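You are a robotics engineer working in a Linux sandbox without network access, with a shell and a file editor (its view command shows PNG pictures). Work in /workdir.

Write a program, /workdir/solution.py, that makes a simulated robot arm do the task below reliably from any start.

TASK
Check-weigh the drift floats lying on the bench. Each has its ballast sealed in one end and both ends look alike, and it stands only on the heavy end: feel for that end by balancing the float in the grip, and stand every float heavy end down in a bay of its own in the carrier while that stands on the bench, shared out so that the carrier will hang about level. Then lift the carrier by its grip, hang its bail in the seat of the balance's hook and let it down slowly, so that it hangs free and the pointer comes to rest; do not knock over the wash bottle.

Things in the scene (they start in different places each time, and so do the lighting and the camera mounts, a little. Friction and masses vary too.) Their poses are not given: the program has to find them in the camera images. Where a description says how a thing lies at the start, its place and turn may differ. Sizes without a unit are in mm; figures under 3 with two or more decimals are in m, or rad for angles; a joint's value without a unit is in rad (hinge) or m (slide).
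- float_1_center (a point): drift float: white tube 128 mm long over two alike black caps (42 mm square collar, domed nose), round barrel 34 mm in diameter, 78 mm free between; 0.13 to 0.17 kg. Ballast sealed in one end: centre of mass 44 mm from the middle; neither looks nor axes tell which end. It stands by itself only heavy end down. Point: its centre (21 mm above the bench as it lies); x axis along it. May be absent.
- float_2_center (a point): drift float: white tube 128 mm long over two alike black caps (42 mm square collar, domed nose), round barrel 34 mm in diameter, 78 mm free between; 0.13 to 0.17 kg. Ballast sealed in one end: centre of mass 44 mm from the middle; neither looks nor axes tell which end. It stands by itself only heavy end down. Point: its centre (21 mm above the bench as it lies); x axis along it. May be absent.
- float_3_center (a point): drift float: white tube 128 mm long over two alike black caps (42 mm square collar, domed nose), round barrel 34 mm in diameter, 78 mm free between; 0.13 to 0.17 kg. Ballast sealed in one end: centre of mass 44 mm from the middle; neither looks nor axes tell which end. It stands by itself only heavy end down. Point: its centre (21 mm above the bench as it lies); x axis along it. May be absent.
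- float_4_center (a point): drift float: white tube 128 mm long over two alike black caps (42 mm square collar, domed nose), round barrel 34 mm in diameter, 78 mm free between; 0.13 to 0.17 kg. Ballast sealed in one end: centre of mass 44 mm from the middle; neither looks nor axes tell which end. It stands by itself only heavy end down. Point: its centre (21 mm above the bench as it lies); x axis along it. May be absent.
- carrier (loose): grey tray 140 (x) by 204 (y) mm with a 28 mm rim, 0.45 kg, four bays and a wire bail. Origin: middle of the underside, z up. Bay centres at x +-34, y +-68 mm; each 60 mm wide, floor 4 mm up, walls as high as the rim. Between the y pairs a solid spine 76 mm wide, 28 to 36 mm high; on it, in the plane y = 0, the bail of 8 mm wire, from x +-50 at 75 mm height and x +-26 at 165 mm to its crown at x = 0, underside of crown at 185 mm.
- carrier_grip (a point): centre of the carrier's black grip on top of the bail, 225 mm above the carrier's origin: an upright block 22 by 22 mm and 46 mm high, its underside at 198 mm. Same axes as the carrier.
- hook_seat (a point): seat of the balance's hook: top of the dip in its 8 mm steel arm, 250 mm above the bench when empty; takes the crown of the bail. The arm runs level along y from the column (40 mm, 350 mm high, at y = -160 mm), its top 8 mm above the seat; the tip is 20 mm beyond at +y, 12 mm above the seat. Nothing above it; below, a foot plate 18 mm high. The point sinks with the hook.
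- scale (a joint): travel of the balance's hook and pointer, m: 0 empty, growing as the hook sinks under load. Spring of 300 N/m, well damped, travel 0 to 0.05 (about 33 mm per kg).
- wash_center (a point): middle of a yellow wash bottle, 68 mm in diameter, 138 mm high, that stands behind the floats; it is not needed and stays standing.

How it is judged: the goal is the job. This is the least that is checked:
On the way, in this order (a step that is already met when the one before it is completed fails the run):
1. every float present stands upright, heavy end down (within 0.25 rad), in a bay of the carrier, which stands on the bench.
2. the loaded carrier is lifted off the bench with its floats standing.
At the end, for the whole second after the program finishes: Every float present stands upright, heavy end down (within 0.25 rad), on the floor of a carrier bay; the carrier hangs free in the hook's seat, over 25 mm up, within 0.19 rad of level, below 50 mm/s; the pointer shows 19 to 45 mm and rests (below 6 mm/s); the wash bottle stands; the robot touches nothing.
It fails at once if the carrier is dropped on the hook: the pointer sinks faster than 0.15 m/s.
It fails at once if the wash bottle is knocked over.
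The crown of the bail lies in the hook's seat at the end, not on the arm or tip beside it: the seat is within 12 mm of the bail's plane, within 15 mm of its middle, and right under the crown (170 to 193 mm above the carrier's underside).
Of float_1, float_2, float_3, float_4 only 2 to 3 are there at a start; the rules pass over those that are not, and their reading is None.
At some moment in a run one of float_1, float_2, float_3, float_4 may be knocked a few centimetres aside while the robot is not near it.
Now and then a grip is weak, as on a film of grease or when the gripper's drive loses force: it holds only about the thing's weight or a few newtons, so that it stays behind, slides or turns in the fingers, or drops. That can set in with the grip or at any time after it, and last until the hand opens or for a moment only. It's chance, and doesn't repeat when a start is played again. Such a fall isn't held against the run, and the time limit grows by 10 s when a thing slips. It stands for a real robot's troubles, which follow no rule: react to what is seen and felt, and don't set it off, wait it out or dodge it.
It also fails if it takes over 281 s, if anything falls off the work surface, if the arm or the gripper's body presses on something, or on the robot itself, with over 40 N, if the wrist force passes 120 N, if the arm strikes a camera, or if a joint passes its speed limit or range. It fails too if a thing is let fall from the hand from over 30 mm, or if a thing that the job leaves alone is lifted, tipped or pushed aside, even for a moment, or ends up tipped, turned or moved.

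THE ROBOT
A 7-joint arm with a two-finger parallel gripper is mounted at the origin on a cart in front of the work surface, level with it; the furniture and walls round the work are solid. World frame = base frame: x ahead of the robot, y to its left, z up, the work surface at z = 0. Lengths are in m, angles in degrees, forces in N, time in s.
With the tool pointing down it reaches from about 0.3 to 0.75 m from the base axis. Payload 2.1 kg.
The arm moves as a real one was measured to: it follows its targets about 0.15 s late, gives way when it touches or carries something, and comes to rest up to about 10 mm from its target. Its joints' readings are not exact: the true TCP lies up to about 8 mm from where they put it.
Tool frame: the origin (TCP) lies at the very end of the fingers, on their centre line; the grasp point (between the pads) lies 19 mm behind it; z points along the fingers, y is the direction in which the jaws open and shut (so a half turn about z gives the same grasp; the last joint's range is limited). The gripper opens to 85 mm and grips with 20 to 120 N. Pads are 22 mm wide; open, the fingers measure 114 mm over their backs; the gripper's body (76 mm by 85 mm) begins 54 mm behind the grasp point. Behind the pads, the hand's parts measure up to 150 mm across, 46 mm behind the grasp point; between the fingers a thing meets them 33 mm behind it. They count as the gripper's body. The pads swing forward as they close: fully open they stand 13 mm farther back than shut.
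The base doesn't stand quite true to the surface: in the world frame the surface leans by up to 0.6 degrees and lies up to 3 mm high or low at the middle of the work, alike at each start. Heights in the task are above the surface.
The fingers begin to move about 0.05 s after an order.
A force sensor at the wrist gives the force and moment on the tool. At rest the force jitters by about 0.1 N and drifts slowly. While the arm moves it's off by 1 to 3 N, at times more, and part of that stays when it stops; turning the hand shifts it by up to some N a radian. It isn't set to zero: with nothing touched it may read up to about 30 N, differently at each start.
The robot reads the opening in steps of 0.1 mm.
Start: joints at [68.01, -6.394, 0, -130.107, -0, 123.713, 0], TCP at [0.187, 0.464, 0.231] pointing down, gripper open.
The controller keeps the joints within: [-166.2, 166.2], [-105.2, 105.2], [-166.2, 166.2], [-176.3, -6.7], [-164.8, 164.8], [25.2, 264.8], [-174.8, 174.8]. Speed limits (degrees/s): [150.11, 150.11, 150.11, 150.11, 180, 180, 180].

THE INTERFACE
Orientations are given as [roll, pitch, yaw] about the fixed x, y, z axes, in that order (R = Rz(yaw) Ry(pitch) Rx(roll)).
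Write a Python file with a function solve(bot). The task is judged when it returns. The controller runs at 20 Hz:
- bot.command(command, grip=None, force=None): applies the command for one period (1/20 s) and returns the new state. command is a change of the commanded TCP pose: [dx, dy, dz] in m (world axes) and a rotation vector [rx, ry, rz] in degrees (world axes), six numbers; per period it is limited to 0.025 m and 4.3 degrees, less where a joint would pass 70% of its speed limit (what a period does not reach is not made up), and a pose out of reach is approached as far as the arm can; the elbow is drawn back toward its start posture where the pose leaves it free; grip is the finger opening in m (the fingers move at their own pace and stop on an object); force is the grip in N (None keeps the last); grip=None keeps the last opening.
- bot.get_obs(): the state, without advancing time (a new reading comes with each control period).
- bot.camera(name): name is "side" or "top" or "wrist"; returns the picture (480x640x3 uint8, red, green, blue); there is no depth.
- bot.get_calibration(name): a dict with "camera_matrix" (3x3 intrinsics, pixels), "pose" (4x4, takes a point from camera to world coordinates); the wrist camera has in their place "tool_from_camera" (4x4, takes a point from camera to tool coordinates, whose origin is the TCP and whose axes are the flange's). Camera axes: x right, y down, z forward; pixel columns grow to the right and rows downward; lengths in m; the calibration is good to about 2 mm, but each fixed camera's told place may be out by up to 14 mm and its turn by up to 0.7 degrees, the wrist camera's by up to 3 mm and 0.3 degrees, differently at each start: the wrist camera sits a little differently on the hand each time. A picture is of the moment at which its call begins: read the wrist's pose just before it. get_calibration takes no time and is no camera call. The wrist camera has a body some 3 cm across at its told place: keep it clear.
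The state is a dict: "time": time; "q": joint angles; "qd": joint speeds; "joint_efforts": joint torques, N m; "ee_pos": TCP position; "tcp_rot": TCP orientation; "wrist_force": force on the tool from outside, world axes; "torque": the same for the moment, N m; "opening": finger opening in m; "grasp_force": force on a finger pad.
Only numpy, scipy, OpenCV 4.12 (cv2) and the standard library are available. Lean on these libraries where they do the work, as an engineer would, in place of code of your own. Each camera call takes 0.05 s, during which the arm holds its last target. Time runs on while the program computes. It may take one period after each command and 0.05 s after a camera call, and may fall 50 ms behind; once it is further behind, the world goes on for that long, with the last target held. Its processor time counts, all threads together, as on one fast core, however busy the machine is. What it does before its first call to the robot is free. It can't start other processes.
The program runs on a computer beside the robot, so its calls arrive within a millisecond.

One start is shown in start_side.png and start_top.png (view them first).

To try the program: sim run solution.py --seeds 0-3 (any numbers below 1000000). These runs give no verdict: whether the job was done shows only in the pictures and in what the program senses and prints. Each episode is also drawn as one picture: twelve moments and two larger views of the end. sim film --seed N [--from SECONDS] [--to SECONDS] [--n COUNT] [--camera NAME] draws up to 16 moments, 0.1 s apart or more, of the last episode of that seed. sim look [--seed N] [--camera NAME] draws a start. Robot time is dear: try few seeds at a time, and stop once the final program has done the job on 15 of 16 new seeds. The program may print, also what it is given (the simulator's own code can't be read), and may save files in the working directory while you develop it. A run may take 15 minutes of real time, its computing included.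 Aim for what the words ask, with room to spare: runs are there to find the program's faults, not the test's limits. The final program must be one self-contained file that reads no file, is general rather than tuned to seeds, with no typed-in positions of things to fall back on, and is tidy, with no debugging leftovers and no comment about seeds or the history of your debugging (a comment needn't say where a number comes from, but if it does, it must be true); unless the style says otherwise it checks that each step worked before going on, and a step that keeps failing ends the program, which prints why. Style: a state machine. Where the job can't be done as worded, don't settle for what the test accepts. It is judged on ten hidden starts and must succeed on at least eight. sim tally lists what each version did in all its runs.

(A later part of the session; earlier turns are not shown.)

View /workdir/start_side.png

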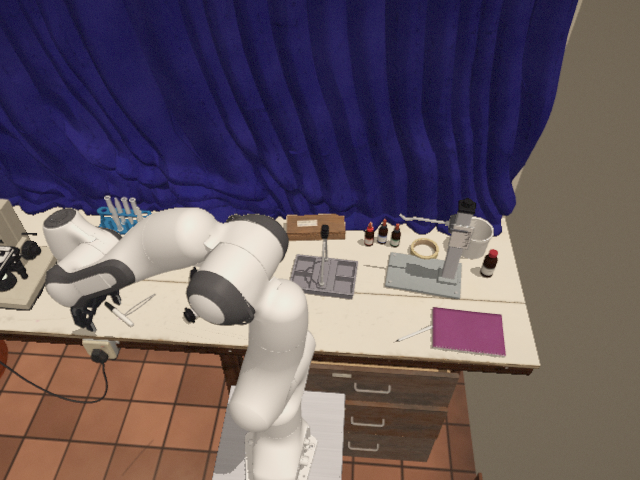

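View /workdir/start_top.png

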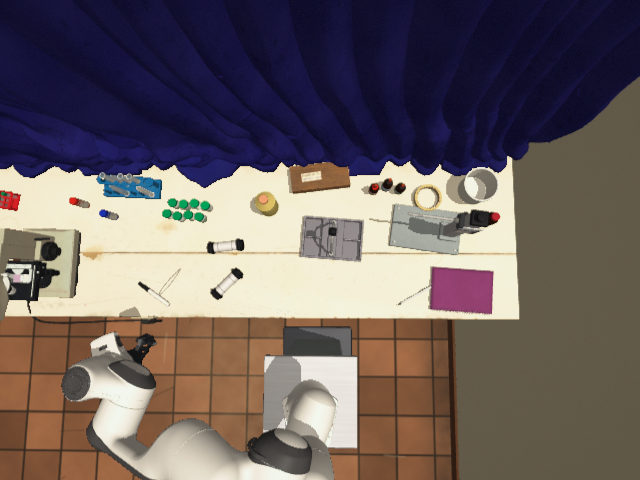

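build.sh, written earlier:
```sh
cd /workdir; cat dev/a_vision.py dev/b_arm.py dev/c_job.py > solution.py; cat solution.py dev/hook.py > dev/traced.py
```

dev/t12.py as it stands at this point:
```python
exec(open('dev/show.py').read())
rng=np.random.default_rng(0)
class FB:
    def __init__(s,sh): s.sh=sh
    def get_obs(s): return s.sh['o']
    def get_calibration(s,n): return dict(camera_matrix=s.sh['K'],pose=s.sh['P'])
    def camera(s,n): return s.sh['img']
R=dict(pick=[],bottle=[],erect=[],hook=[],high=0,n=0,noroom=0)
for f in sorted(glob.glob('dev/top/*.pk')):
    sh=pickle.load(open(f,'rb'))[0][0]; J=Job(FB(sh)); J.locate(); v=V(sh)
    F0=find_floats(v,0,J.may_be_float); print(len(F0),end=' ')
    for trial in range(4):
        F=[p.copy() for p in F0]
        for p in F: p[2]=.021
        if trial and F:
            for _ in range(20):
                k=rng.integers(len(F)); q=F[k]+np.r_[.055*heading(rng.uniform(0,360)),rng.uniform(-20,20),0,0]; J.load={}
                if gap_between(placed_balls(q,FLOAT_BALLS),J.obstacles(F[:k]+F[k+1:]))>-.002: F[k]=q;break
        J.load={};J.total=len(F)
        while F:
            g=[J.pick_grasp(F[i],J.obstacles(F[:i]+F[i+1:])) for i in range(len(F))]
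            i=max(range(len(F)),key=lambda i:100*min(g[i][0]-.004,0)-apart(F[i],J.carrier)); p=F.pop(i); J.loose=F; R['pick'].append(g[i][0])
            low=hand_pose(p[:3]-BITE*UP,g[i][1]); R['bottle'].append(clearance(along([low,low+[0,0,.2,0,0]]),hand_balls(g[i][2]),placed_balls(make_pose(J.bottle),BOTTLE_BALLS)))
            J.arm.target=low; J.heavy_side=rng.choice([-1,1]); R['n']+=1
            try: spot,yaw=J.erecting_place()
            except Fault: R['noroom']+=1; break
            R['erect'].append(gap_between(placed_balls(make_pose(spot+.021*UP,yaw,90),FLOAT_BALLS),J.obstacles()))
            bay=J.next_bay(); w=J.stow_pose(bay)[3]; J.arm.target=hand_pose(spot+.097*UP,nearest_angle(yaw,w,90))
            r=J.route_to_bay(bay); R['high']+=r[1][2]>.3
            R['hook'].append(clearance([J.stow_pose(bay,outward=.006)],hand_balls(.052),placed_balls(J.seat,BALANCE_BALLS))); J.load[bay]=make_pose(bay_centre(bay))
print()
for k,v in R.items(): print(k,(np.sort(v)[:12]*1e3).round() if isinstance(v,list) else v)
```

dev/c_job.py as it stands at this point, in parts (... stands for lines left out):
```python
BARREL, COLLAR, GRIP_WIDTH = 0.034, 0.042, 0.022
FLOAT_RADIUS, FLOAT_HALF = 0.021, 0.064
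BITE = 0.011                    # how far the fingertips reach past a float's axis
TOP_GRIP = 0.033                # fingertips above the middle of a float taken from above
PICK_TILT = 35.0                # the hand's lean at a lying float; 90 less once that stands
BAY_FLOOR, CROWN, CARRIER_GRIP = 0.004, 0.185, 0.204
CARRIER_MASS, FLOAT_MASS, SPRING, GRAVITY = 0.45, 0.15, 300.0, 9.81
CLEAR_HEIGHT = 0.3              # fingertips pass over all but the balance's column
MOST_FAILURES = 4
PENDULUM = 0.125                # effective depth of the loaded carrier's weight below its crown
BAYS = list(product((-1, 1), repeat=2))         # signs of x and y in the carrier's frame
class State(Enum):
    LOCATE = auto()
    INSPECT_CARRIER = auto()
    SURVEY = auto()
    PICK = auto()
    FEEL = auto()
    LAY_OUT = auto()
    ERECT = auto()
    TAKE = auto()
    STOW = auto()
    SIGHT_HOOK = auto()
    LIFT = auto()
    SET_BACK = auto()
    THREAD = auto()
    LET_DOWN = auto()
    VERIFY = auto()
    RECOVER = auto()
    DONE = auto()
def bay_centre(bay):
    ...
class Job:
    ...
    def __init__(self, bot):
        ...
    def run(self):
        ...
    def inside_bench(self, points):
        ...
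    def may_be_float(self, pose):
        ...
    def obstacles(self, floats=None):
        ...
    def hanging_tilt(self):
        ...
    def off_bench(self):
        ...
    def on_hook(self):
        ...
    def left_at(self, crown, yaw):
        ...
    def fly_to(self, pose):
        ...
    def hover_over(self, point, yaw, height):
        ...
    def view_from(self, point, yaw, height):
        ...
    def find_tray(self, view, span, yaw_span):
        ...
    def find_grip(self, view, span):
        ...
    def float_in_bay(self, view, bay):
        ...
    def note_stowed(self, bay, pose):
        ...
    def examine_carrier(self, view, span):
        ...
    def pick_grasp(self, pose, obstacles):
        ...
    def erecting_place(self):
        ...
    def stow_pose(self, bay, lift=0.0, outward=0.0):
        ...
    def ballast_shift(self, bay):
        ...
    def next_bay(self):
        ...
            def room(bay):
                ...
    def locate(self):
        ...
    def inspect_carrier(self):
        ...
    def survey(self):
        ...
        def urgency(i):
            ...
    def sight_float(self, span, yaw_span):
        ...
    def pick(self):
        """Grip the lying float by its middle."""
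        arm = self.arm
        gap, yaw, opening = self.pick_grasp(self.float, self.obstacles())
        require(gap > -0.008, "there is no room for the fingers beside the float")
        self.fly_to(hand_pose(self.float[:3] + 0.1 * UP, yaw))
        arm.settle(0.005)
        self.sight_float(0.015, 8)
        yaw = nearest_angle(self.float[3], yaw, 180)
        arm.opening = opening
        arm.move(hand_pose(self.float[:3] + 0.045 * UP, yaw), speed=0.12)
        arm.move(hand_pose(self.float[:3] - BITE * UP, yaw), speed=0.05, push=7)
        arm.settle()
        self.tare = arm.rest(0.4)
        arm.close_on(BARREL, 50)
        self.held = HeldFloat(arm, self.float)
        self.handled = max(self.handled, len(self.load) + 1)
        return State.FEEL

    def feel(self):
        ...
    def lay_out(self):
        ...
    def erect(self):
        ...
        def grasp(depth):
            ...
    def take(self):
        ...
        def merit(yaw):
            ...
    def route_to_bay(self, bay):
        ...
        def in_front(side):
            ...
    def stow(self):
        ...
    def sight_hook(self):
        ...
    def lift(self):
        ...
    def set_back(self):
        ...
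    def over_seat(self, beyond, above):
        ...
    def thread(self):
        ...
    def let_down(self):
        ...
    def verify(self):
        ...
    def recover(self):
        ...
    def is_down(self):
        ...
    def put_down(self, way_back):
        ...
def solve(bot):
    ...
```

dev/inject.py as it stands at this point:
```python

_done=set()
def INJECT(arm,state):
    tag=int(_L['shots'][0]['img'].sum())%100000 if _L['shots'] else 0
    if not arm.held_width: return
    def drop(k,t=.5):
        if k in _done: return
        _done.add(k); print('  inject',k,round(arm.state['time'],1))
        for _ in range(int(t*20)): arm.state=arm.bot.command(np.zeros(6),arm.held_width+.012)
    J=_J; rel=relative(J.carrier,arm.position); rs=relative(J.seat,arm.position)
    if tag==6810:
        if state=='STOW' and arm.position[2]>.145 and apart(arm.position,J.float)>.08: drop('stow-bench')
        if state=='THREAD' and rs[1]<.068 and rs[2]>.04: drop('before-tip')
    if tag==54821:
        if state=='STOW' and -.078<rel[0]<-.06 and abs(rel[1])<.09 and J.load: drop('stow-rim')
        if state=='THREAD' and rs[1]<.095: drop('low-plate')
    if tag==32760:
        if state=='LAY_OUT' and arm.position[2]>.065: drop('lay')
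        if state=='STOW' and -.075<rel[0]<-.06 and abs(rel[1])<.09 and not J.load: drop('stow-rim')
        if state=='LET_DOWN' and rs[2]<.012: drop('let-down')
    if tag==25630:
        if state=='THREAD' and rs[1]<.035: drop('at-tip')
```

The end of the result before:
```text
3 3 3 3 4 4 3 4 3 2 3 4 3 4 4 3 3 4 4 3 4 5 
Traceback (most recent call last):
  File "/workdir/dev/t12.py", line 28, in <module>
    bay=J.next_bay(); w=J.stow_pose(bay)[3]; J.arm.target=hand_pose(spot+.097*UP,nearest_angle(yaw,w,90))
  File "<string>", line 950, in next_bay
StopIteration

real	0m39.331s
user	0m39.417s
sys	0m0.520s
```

```bash
cd /workdir; sed -i 's/F0=find_floats(v,0,J.may_be_float);/F0=find_floats(v,0,lambda p:is_lying(p) and p[0]<.68 and 0<p[1]<.47 and J.may_be_float(p))[:3];/' dev/t12.py; time python3 dev/t12.py
```

```text
2 2 2 2 3 3 2 3 2 2 3 3 2 3 3 2 2 3 3 2 3 3 3 2 
pick [-13.  -4.   5.  12.  14.  15.  15.  15.  15.  19.  24.  25.]
bottle [36. 36. 38. 44. 44. 44. 44. 44. 47. 47. 47. 47.]
erect [23. 23. 23. 31. 31. 31. 33. 34. 34. 36. 36. 36.]
hook [18. 18. 18. 18. 30. 30. 30. 30. 36. 36. 36. 36.]
high 2
n 240
noroom 0

real	0m27.577s
user	0m27.699s
sys	0m0.553s
```

```bash
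cd /workdir; python3 - <<'E'
exec(open('dev/ed.py').read())
edit('dev/c_job.py',
('''        gap, yaw, opening = self.pick_grasp(self.float, self.obstacles())
        require(gap > -0.008, "there is no room for the fingers beside the float")
''','''        _, yaw, opening = self.pick_grasp(self.float, self.obstacles())
        bottle = placed_balls(make_pose(self.bottle), BOTTLE_BALLS)
        require(clearance([hand_pose(self.float[:3], yaw)], hand_balls(opening), bottle) > 0,
                "the float lies too close to the wash bottle")
'''))
s=open('dev/inject.py').read(); s=s[:s.index('    if tag==6810')]+'''    if tag in (6810,68605) and state=='THREAD' and rs[1]<.036: drop('at-tip')
    if tag in (54821,32760) and state=='THREAD' and rs[1]<.055: drop('before-tip')
'''
open('dev/inject.py','w').write(s)
E
sh dev/build.sh;cat dev/traced.py dev/inject.py > dev/injected.py; time sim run dev/injected.py --seeds 2,3,4,8
```

```text
seed 2: ran (174.59 s, 7.44 s of it while the program computed)
  peaks (forces smoothed over 0.04 s; joint_speed as a share of its limit): {'wrist_N': 8.32, 'joint_speed': 0.53}
  printed:
      inject at-tip 112.8
    113.5 s: THREAD failed: the hand met something on its way
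    113.5 s: while putting it down, it slipped out of the fingers
    130.0 s: SET_BACK failed: the bench has no room for the carrier
    167.2 s: VERIFY failed: the carrier or a float is still swinging
    Done: 2 floats leaning at most 3.0 deg, carrier 1.6 deg off level, crown -1 mm across and 0 mm along from the seat, hook sunk by 21 mm under 7.6 N.
    r06810 wall 302 pics 57 LOCAT:0 INSPE:0 SURVE:4 PICK:8 FEEL:14 LAY_O:16 ERECT:21 TAKE:33 STOW:36 SURVE:49 PICK:52 FEEL:58 LAY_O:60 ERECT:65 TAKE:77 STOW:81 SURVE:93 INSPE:95 SIGHT:98 LIFT:101 THREA:109 RECOV:113 INSPE:115 SURVE:116 LIFT:121 SET_B:130 RECOV:130 INSPE:134 SURVE:136 INSPE:139 SIGHT:142 LIFT:142 THREA:150 LET_D:154 VERIF:163 RECOV:167 INSPE:167 SIGHT:168 VERIF:168
seed 3: ran (218.9 s, 6.6 s of it while the program computed)
  peaks (forces smoothed over 0.04 s; joint_speed as a share of its limit): {'wrist_N': 7.96, 'joint_speed': 0.52}
  printed:
      inject before-tip 113.2
    113.9 s: THREAD failed: the hand met something on its way
    114.0 s: while putting it down, it slipped out of the fingers
    Done: 2 floats leaning at most 1.9 deg, carrier 1.3 deg off level, crown 1 mm across and -1 mm along from the seat, hook sunk by 25 mm under 7.5 N.
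    r54821 wall 364 pics 67 LOCAT:0 INSPE:0 SURVE:4 PICK:7 FEEL:14 LAY_O:16 ERECT:22 TAKE:34 STOW:38 SURVE:50 PICK:52 FEEL:59 LAY_O:61 ERECT:66 TAKE:78 STOW:82 SURVE:92 INSPE:95 SIGHT:97 LIFT:100 THREA:109 RECOV:114 INSPE:115 SURVE:116 LIFT:121 SET_B:131 INSPE:139 SURVE:141 PICK:145 FEEL:152 LAY_O:153 ERECT:159 TAKE:172 STOW:175 SURVE:187 INSPE:190 SIGHT:193 LIFT:193 THREA:200 LET_D:204 VERIF:213
seed 4: ran (277.82 s, 20.42 s of it while the program computed)
  peaks (forces smoothed over 0.04 s; joint_speed as a share of its limit): {'wrist_N': 9.7, 'joint_speed': 0.72}
  printed:
      inject before-tip 112.0
    112.7 s: THREAD failed: the hand met something on its way
    112.7 s: while putting it down, it slipped out of the fingers
    133.2 s: SET_BACK failed: the bench has no room for the carrier
    156.9 s: SET_BACK failed: the bench has no room for the carrier
    180.5 s: LIFT failed: the carrier's weight is not felt in the hand
    203.9 s: LIFT failed: the carrier's weight is not felt in the hand
    218.3 s: SURVEY failed: a float is missing
    229.7 s: SURVEY failed: a float is missing
    249.5 s: LIFT failed: the carrier's weight is not felt in the hand
    264.4 s: SURVEY failed: a float is missing
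    275.8 s: SURVEY failed: a float is missing
    Giving up: SURVEY keeps failing (a float is missing).
    r32760 wall 395 pics 94 LOCAT:0 INSPE:0 SURVE:4 PICK:7 FEEL:13 LAY_O:15 ERECT:20 TAKE:33 STOW:36 SURVE:48 PICK:50 FEEL:57 LAY_O:59 ERECT:64 TAKE:77 STOW:80 SURVE:91 INSPE:94 SIGHT:96 LIFT:99 THREA:108 RECOV:113 INSPE:114 SURVE:115 LIFT:125 SET_B:133 RECOV:133 INSPE:138 SURVE:140 LIFT:149 SET_B:157 RECOV:157 INSPE:161 SURVE:163 LIFT:172 RECOV:181 INSPE:185 SURVE:187 LIFT:196 RECOV:204 INSPE:208 SURVE:210 RECOV:218 INSPE:218 SURVE:220 RECOV:230 INSPE:230 SURVE:232 LIFT:241 RECOV:250 INSPE:254 SURVE:256 RECOV:264 INSPE:264 SURVE:267 RECOV:276
seed 8: ran (161.52 s, 11.07 s of it while the program computed)
  peaks (forces smoothed over 0.04 s; joint_speed as a share of its limit): {'wrist_N': 9.69, 'joint_speed': 0.72}
  printed:
      inject at-tip 110.2
    110.9 s: THREAD failed: the hand met something on its way
    111.0 s: while putting it down, it slipped out of the fingers
    122.9 s: SURVEY failed: a float is missing
    135.2 s: SURVEY failed: a float is missing
    147.5 s: SURVEY failed: a float is missing
    159.7 s: SURVEY failed: a float is missing
    Giving up: SURVEY keeps failing (a float is missing).
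    r68605 wall 308 pics 57 LOCAT:0 INSPE:0 SURVE:4 PICK:8 FEEL:15 LAY_O:16 ERECT:20 TAKE:33 STOW:36 SURVE:48 PICK:50 FEEL:57 LAY_O:58 ERECT:63 TAKE:75 STOW:79 SURVE:91 INSPE:93 SIGHT:96 LIFT:99 THREA:107 RECOV:111 INSPE:112 SURVE:113 RECOV:123 INSPE:123 SURVE:126 RECOV:135 INSPE:135 SURVE:138 RECOV:147 INSPE:147 SURVE:150 RECOV:160
seed 2 drawn, picture: /workdir/pics/film_59_2.png
seed 3 drawn, picture: /workdir/pics/film_59_3.png
seed 4 drawn, picture: /workdir/pics/film_59_4.png
seed 8 drawn, picture: /workdir/pics/film_59_8.png
4 run

real	6m50.990s
user	0m0.033s
sys	0m0.005s
```

```bash
cd /workdir; python3 dev/show.py r06810 f 115 117 ; python3 dev/show.py r06810 f 115 122 >/dev/null; cp dev/m.png dev/a.png; python3 dev/show.py r32760 f 114 124.9 | grep -v bay; cp dev/m.png dev/b.png; python3 dev/show.py r68605 f 112 116 | grep -v bay; python3 -c "
import cv2,numpy as np
cv2.imwrite('dev/m.png',np.vstack([cv2.imread('dev/a.png'),cv2.imread('dev/b.png'),cv2.imread('dev/m.png')]))"
```

View /workdir/dev/m.png

```text
37 115.9 INSPECT_CARRIER find_tray [  0.5533  -0.2726   0.0197   1.4368   0.     -10.5173] d [2.3 0.2 0.  1.5 0.  0. ] 0.44
37 115.9 INSPECT_CARRIER fit_float [  0.5207  -0.3185   0.098    0.5754  -1.3148 -13.9589] d [ 0.1  0.2  0.  -0.9 -1.3  0.6] 0.39
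37 115.9 INSPECT_CARRIER fit_float [  0.5079  -0.1981   0.0637  -1.3826   5.707  -12.3593] d [ 0.7 -0.2 -9.4 18.7  5.7  2.2] 0.32
37 115.9 INSPECT_CARRIER fit_float [  0.5906  -0.3075   0.0976  -0.008   -1.1185 -15.3932] d [ 0.1  0.  -0.4 -1.4 -1.1 -0.9] 0.69
37 115.9 INSPECT_CARRIER fit_float [ 0.5825 -0.204   0.0732 -0.4026  1.6477 -8.8536] d [ 0.3 -2.8  0.  17.3  1.6  5.7] 0.29
37 115.9 INSPECT_CARRIER find_grip [  0.549   -0.2653   0.0197   1.4368   0.     -10.5173] d [ 0.2 -0.5  0.   0.   0.   0. ] 0.55
37 115.9 INSPECT_CARRIER find_tray [  0.5507  -0.2652   0.0197  -0.3788   0.     -10.5173] d [-0.3  0.6  0.  -0.3  0.   0. ] 0.54
37 115.1 INSPECT_CARRIER find_tray [ 0.5351 -0.2872  0.0157  3.519   0.     -8.9459] d [-0.7  0.6  0.  -0.4  0.   0. ] 0.51
37 115.1 INSPECT_CARRIER fit_float [  0.5083  -0.3463   0.0926   4.4329   0.0299 -12.9129] d [0.  0.  0.  0.9 0.  0. ] 0.26
37 115.1 INSPECT_CARRIER fit_float [  0.4881  -0.2254   0.0715 -19.066   -0.5216 -13.0974] d [ 1.  -2.   0.1  1.4 -0.5 -0.2] 0.2
37 115.1 INSPECT_CARRIER fit_float [  0.5789  -0.3387   0.1017   4.7503  -0.2335 -13.1047] d [-1.1  2.5  9.1 -1.1 -0.2 -0.2] 0.34
37 115.1 INSPECT_CARRIER fit_float [  0.564   -0.2181   0.0712  -7.5271   1.1678 -12.0978] d [ 1.   0.1 -0.3  5.7  1.2  0.8] 0.27
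37 115.1 INSPECT_CARRIER find_grip [ 0.5328 -0.2806  0.0157  3.519   0.     -8.9459] d [-0.1 -0.2  0.   0.   0.   0. ] 0.56
37 115.1 INSPECT_CARRIER find_tray [ 0.5351 -0.2872  0.0157  3.5176  0.     -8.9459] d [-0. -0.  0. -0.  0.  0.] 0.51
38 118.1 SURVEY fit_float [ 0.543  -0.1327  0.0201 60.5062 90.      0.    ] d [-0.1 -0.4 -0.6 -0.   0.   0. ] 0.25
38 118.1 SURVEY fit_float [ 0.5592 -0.1418  0.0208 81.6547 90.      0.    ] d [0.3 0.2 0.1 1.1 0.  0. ] 0.28
38 118.1 SURVEY fit_float [ 0.5676 -0.138   0.0311 90.3689 90.      0.    ] d [ 1.5  4.  10.4  0.4  0.   0. ] 0.44
38 118.1 SURVEY fit_float [ 0.5354 -0.1299  0.063  40.688   0.      0.    ] d [-0.7  1.4 -0.8  4.5  0.   0. ] 0.13
38 118.1 SURVEY fit_float [ 0.5348 -0.1385  0.0638 15.2816  0.      0.    ] d [-0.7 -2.2  0.  -5.8  0.   0. ] 0.19
38 118.1 SURVEY fit_float [ 0.5623 -0.164   0.0636  2.248   0.      0.    ] d [ 0.2 -0.6 -0.1  2.2  0.   0. ] 0.23
38 118.1 SURVEY fit_float [ 0.571  -0.0469  0.064   3.8604  0.      0.    ] d [ 0.  -0.9  0.3 -7.5  0.   0. ] 0.17
38 118.1 SURVEY fit_float [ 0.6488  0.4194  0.0087 30.671   0.      0.    ] d [  6.5  34.2 -55.   -0.7   0.    0. ] 0.33
38 118.1 SURVEY fit_float [ 0.6461  0.3646  0.0639 -5.7034  0.      0.    ] d [ 0.3 -0.8  0.2  0.4  0.   0. ] 0.21
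38 118.1 SURVEY fit_float [  0.6767   0.4047   0.0642 -52.2859   0.       0.    ] d [0.4 0.  0.4 2.3 0.  0. ] 0.2
38 118.1 SURVEY fit_float [ 0.7052 -0.1736  0.0634 48.727   0.      0.    ] d [ 0.3 -0.1 -0.4  0.4  0.   0. ] 0.15
38 118.1 SURVEY fit_float [ 0.7283 -0.2199  0.0632 15.6008  0.      0.    ] d [ 1.2 -1.5 -0.6 -1.   0.   0. ] 0.36
38 118.1 SURVEY fit_float [ 0.7429  0.3226  0.0638 29.6365  0.      0.    ] d [ 0.6 -0.2  0.  -3.6  0.   0. ] 0.12
38 118.1 SURVEY fit_float [ 0.7699 -0.1732  0.0633 -2.0116  0.      0.    ] d [-0.2 -0.9 -0.5  4.6  0.   0. ] 0.19
38 118.1 SURVEY fit_float [  0.7771   0.139    0.0639 -39.5866   0.       0.    ] d [ 1.2 -1.8  0.1  0.6  0.   0. ] 0.15
38 118.1 SURVEY fit_float [0.7776 0.0791 0.0637 3.2901 0.     0.    ] d [-0.8  0.4 -0.   0.4  0.   0. ] 0.1
39 120.0 SURVEY fit_float [ 0.5391 -0.1382  0.0208 52.7464 90.      0.    ] d [ 0.1 -1.4  0.1 -3.4  0.   0. ] 0.24
39 120.0 SURVEY fit_float [ 0.5552 -0.1433  0.0205 72.6281 90.      0.    ] d [ 0.  -1.  -0.3  1.8  0.   0. ] 0.28
39 120.0 SURVEY fit_float [  0.5812  -0.1465   0.0204 -88.3592  90.       0.    ] d [-1.  -0.6 -0.3 -4.6  0.   0. ] 0.42
39 120.0 SURVEY fit_float [  0.7358   0.0622   0.0204 -84.0465  90.       0.    ] d [-0.7  1.8 -0.4  1.3  0.   0. ] 0.17
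39 120.0 SURVEY fit_float [  0.7504   0.0983   0.0211 -31.6401  90.       0.    ] d [ 5.8 -2.   0.3  2.1  0.   0. ] 0.21
39 120.0 SURVEY fit_float [  0.3082  -0.1306   0.0637 -42.1425   0.       0.    ] d [-0.   0.1 -0.   0.5  0.   0. ] 0.05
39 120.0 SURVEY fit_float [ 0.288  -0.0943  0.0638  0.228   0.      0.    ] d [-1.4  0.1  0.   9.1  0.   0. ] 0.18
39 120.0 SURVEY fit_float [  0.2919   0.0385   0.0638 -24.2687   0.       0.    ] d [-0.9 -0.   0.  -0.   0.   0. ] 0.11
39 120.0 SURVEY fit_float [ 0.2927  0.0806  0.0638 -7.3251  0.      0.    ] d [-0.3 -0.2  0.1  0.7  0.   0. ] 0.08
39 120.0 SURVEY fit_float [  0.3029   0.1055   0.0638 -37.4932   0.       0.    ] d [ 1.  -0.2  0.  -0.1  0.   0. ] 0.1
39 120.0 SURVEY fit_float [ 0.2957  0.3631  0.0639 45.9044  0.      0.    ] d [-3.2  0.   0.1  0.3  0.   0. ] 0.1
39 120.0 SURVEY fit_float [ 0.4884 -0.1415  0.0639 -4.5875  0.      0.    ] d [-0.6 -4.1  0.1 -4.7  0.   0. ] 0.14
39 120.0 SURVEY fit_float [ 0.5111 -0.12    0.0634 -0.9092  0.      0.    ] d [ 0.1  1.  -0.3 -0.9  0.   0. ] 0.1
39 120.0 SURVEY fit_float [ 0.539  -0.0653  0.0632 -1.2908  0.      0.    ] d [ 0.3  0.1 -0.6 -1.3  0.   0. ] 0.2
39 120.0 SURVEY fit_float [ 0.5568 -0.1733  0.049  -0.2136  0.      0.    ] d [  5.3  -9.9 -14.7  -3.3   0.    0. ] 0.24
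39 120.0 SURVEY fit_float [ 0.616   0.4277  0.0636 30.2428  0.      0.    ] d [-0.7 -0.1 -0.2  0.2  0.   0. ] 0.17
39 120.0 SURVEY fit_float [  0.6554   0.1287   0.0638 -31.6632   0.       0.    ] d [-0.   0.6  0.  -1.6  0.   0. ] 0.13
39 120.0 SURVEY fit_float [0.6813 0.049  0.0637 6.4738 0.     0.    ] d [-0.2  0.6 -0.1 -2.7  0.   0. ] 0.18
39 120.0 SURVEY fit_float [  0.7228   0.0837   0.0639 -52.9654   0.       0.    ] d [1.9 7.2 0.2 1.3 0.  0. ] 0.22
40 123.1 SURVEY fit_float [ 0.5703 -0.1347  0.0376 90.4861 90.      0.    ] d [-1.3 -7.4 16.9 -1.2  0.   0. ] 0.53
40 123.1 SURVEY fit_float [ 0.7869  0.0922  0.0208  5.937  90.      0.    ] d [ 1.  -0.1  0.1  5.   0.   0. ] 0.26
40 123.1 SURVEY fit_float [  0.7403  -0.2714   0.0202 -91.7231  90.       0.    ] d [ 1.2  2.2 -0.5 -0.5  0.   0. ] 0.28
40 123.1 SURVEY fit_float [ 0.7649 -0.1876 -0.0176 64.501  90.      0.    ] d [ 12.4   8.2 -38.3  -0.8   0.    0. ] 0.26
40 123.1 SURVEY fit_float [ 0.7577 -0.1955  0.02   61.7035 90.      0.    ] d [ 4.3  0.4 -0.8 -2.5  0.   0. ] 0.24
40 123.1 SURVEY fit_float [ 0.7573 -0.1942  0.0201 50.0222 90.      0.    ] d [-1.4  2.  -0.7  0.5  0.   0. ] 0.21
40 123.1 SURVEY fit_float [ 0.7034  0.0363  0.0643 46.4729  0.      0.    ] d [ 3.   3.6  0.5 -0.5  0.   0. ] 0.21
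40 123.1 SURVEY fit_float [  0.7047  -0.2432   0.0635 -16.8158   0.       0.    ] d [-0.8 -2.  -0.3  0.5  0.   0. ] 0.13
40 123.1 SURVEY fit_float [  0.7198  -0.0264   0.0641 -18.0661   0.       0.    ] d [ 3.1  1.1  0.3 11.5  0.   0. ] 0.16
40 123.1 SURVEY fit_float [ 0.7071 -0.3132  0.0638 -0.7978  0.      0.    ] d [ 0.4 -0.6  0.  -0.8  0.   0. ] 0.14
40 123.1 SURVEY fit_float [  0.7265  -0.289    0.0635 -30.0594   0.       0.    ] d [ 0.2 -0.  -0.3  1.8  0.   0. ] 0.18
40 123.1 SURVEY fit_float [ 0.733  -0.1615  0.0639  6.4162  0.      0.    ] d [0.2 1.8 0.1 6.4 0.  0. ] 0.18
40 123.1 SURVEY fit_float [ 0.7335 -0.1694  0.064   6.6749  0.      0.    ] d [1.1 1.4 0.3 6.7 0.  0. ] 0.08
40 123.1 SURVEY fit_float [ 0.7525 -0.2189  0.0638 46.2242  0.      0.    ] d [ 0.5 -0.8  0.1  0.9  0.   0. ] 0.13
40 123.1 SURVEY fit_float [  0.7863   0.045    0.0642 -45.7587   0.       0.    ] d [-1.2  1.8  0.5  1.5  0.   0. ] 0.23
41 124.9 SURVEY fit_float [  0.5768  -0.1293   0.0226 -86.4336  90.       0.    ] d [-0.2 -1.4  1.8  1.3  0.   0. ] 0.41
41 124.9 SURVEY fit_float [ 0.6766 -0.3247  0.0211 -6.5236 90.      0.    ] d [-0.3  2.2  0.4 -3.4  0.   0. ] 0.16
41 124.9 SURVEY fit_float [ 0.6762 -0.3302  0.0218 11.8416 90.      0.    ] d [-1.2  1.5  1.   0.6  0.   0. ] 0.15
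41 124.9 SURVEY fit_float [ 0.2983 -0.0362  0.0637 -0.7851  0.      0.    ] d [-0.5 -0.9 -0.  -0.8  0.   0. ] 0.09
41 124.9 SURVEY fit_float [  0.2807  -0.08     0.064  -39.0779   0.       0.    ] d [-1.2  0.7  0.2 -0.1  0.   0. ] 0.12
41 124.9 SURVEY fit_float [ 0.2935 -0.2313  0.0637 -1.8296  0.      0.    ] d [ 0.1 -0.1 -0.1 -7.2  0.   0. ] 0.08
41 124.9 SURVEY fit_float [  0.2967  -0.4309   0.0633 -26.13     0.       0.    ] d [-1.3  0.3 -0.5  3.3  0.   0. ] 0.14
41 124.9 SURVEY fit_float [ 0.5419 -0.1364  0.0637 -3.7448  0.      0.    ] d [ 0.4 -0.2 -0.  -0.9  0.   0. ] 0.14
41 124.9 SURVEY fit_float [ 0.6732 -0.3334  0.0638 19.8812  0.      0.    ] d [ 0.2 -0.6  0.1 -3.1  0.   0. ] 0.18
41 124.9 SURVEY fit_float [  0.6758  -0.2487   0.0638 -11.5345   0.       0.    ] d [ 0.3 -0.4  0.   0.1  0.   0. ] 0.13
37 113.4 INSPECT_CARRIER find_tray [  0.5522  -0.3125   0.022   -3.1566   0.     -10.576 ] d [-0.8 -0.5  0.  -0.   0.   0. ] 0.47
37 113.4 INSPECT_CARRIER fit_float [  0.5196  -0.3673   0.1172  -2.1361   1.7947 -14.4585] d [ 2.2  5.9 16.9  1.   1.8  0.1] 0.6
37 113.4 INSPECT_CARRIER fit_float [ 0.5113 -0.2418  0.0759 -2.6905  6.5507 -8.1145] d [-0.7  1.2  0.5 17.1  6.6  6.5] 0.39
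37 113.4 INSPECT_CARRIER fit_float [  0.5926  -0.3713   0.1003  -2.7215  -0.1066 -14.4943] d [-0.5 -0.3 -0.1 -1.8 -0.1  0.1] 0.25
37 113.4 INSPECT_CARRIER fit_float [  0.5955  -0.2316   0.1     -2.1235   1.9889 -11.1354] d [-2.2 -1.7 24.7  3.4  2.   3.4] 0.75
37 113.4 INSPECT_CARRIER find_grip [  0.5543  -0.325    0.022   -3.1566   0.     -10.576 ] d [-0.2  1.   0.   0.   0.   0. ] 0.36
37 113.4 INSPECT_CARRIER find_tray [  0.5534  -0.3123   0.022   -2.6324   0.     -10.576 ] d [ 0.1  0.2  0.  -0.2  0.   0. ] 0.51
```

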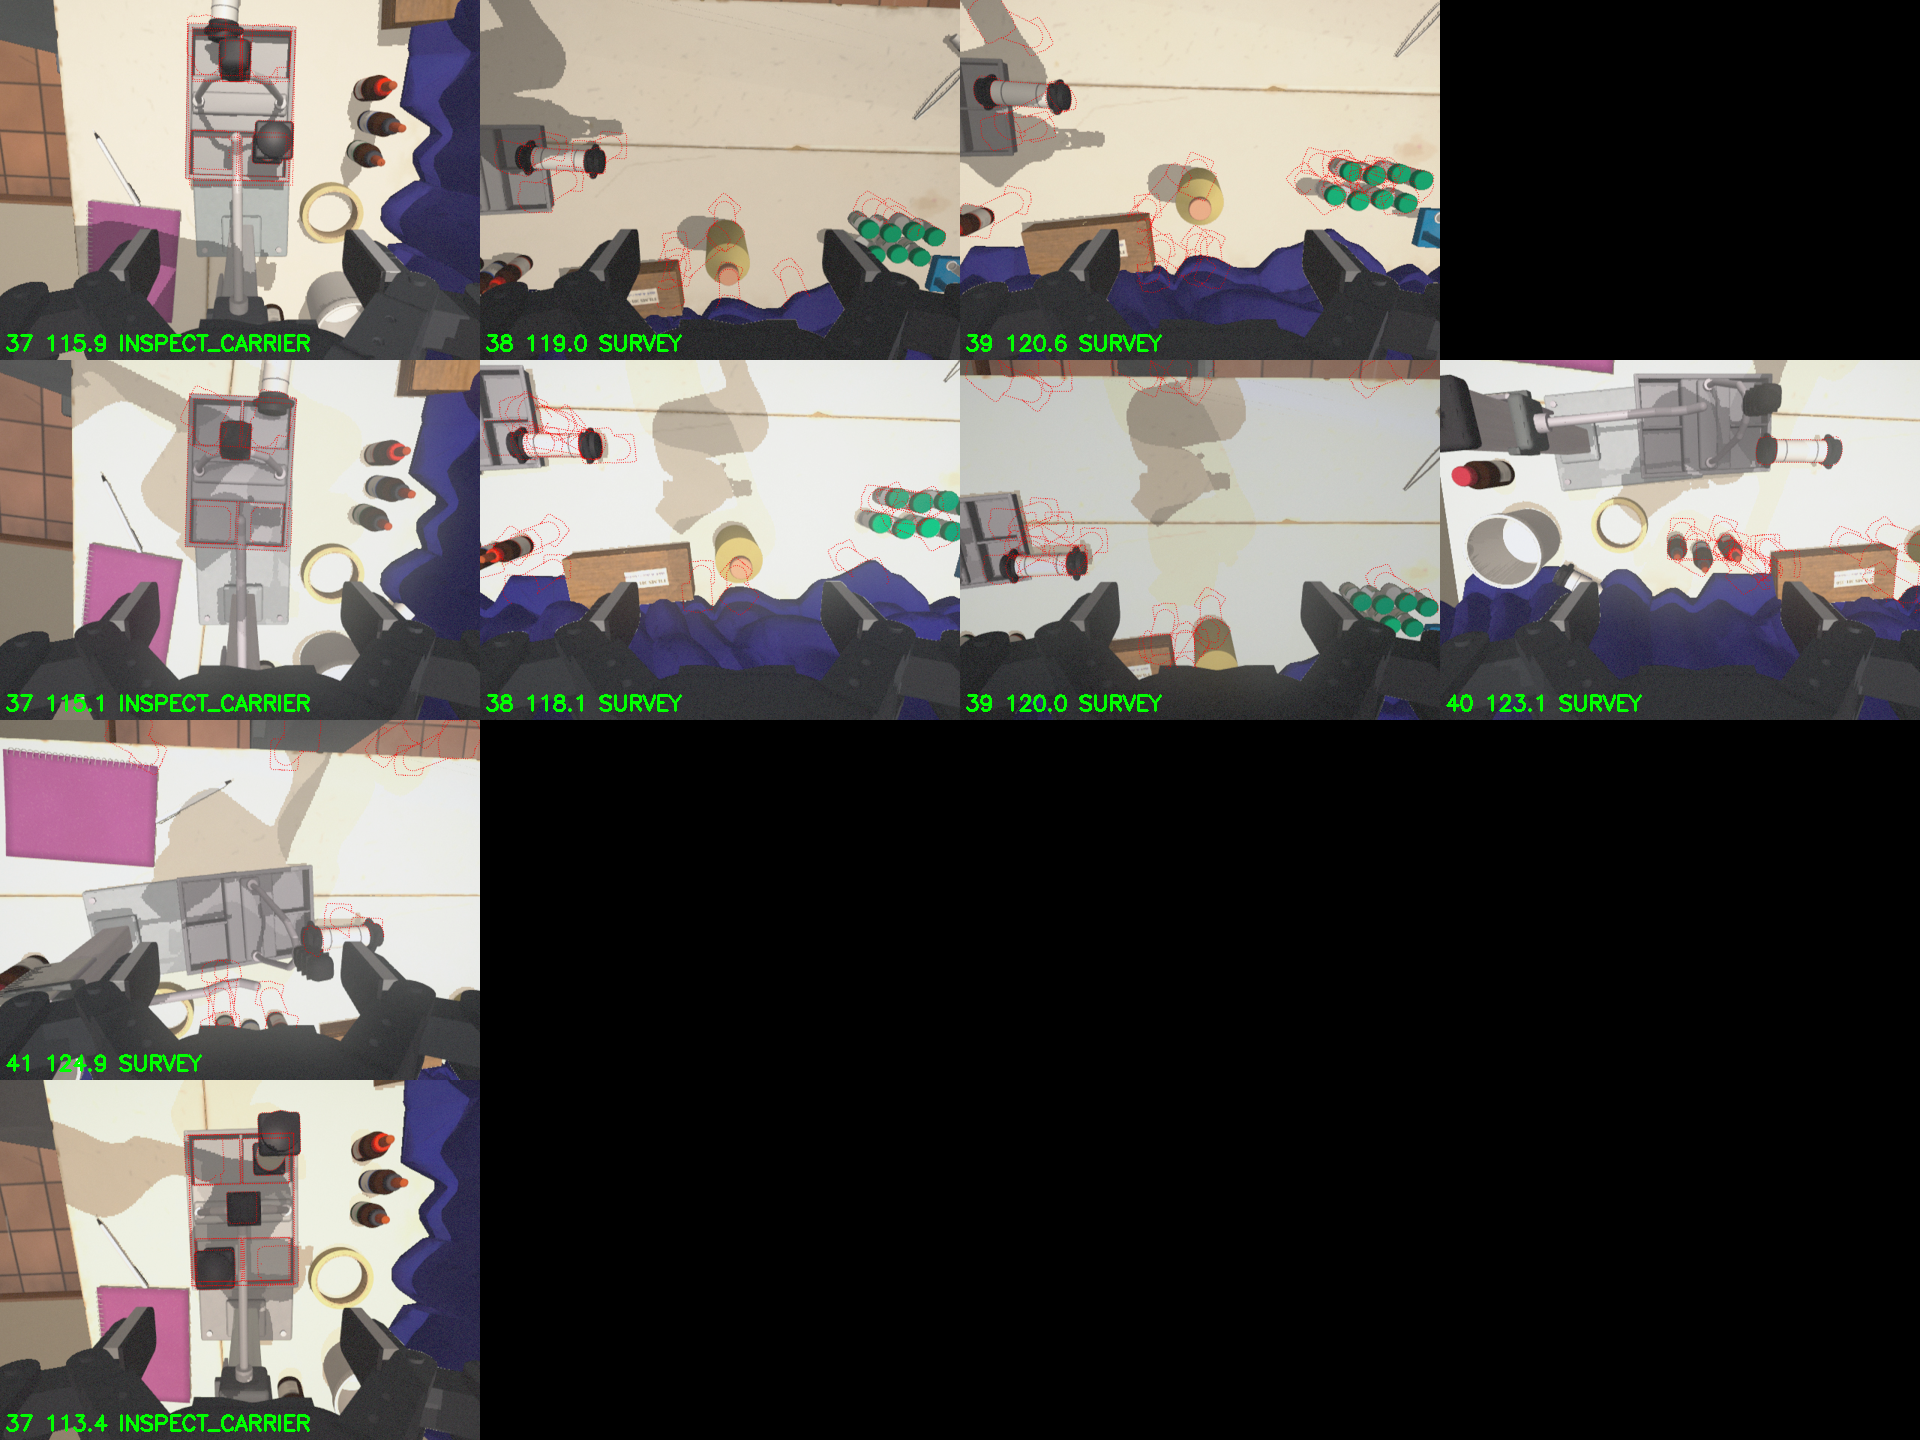

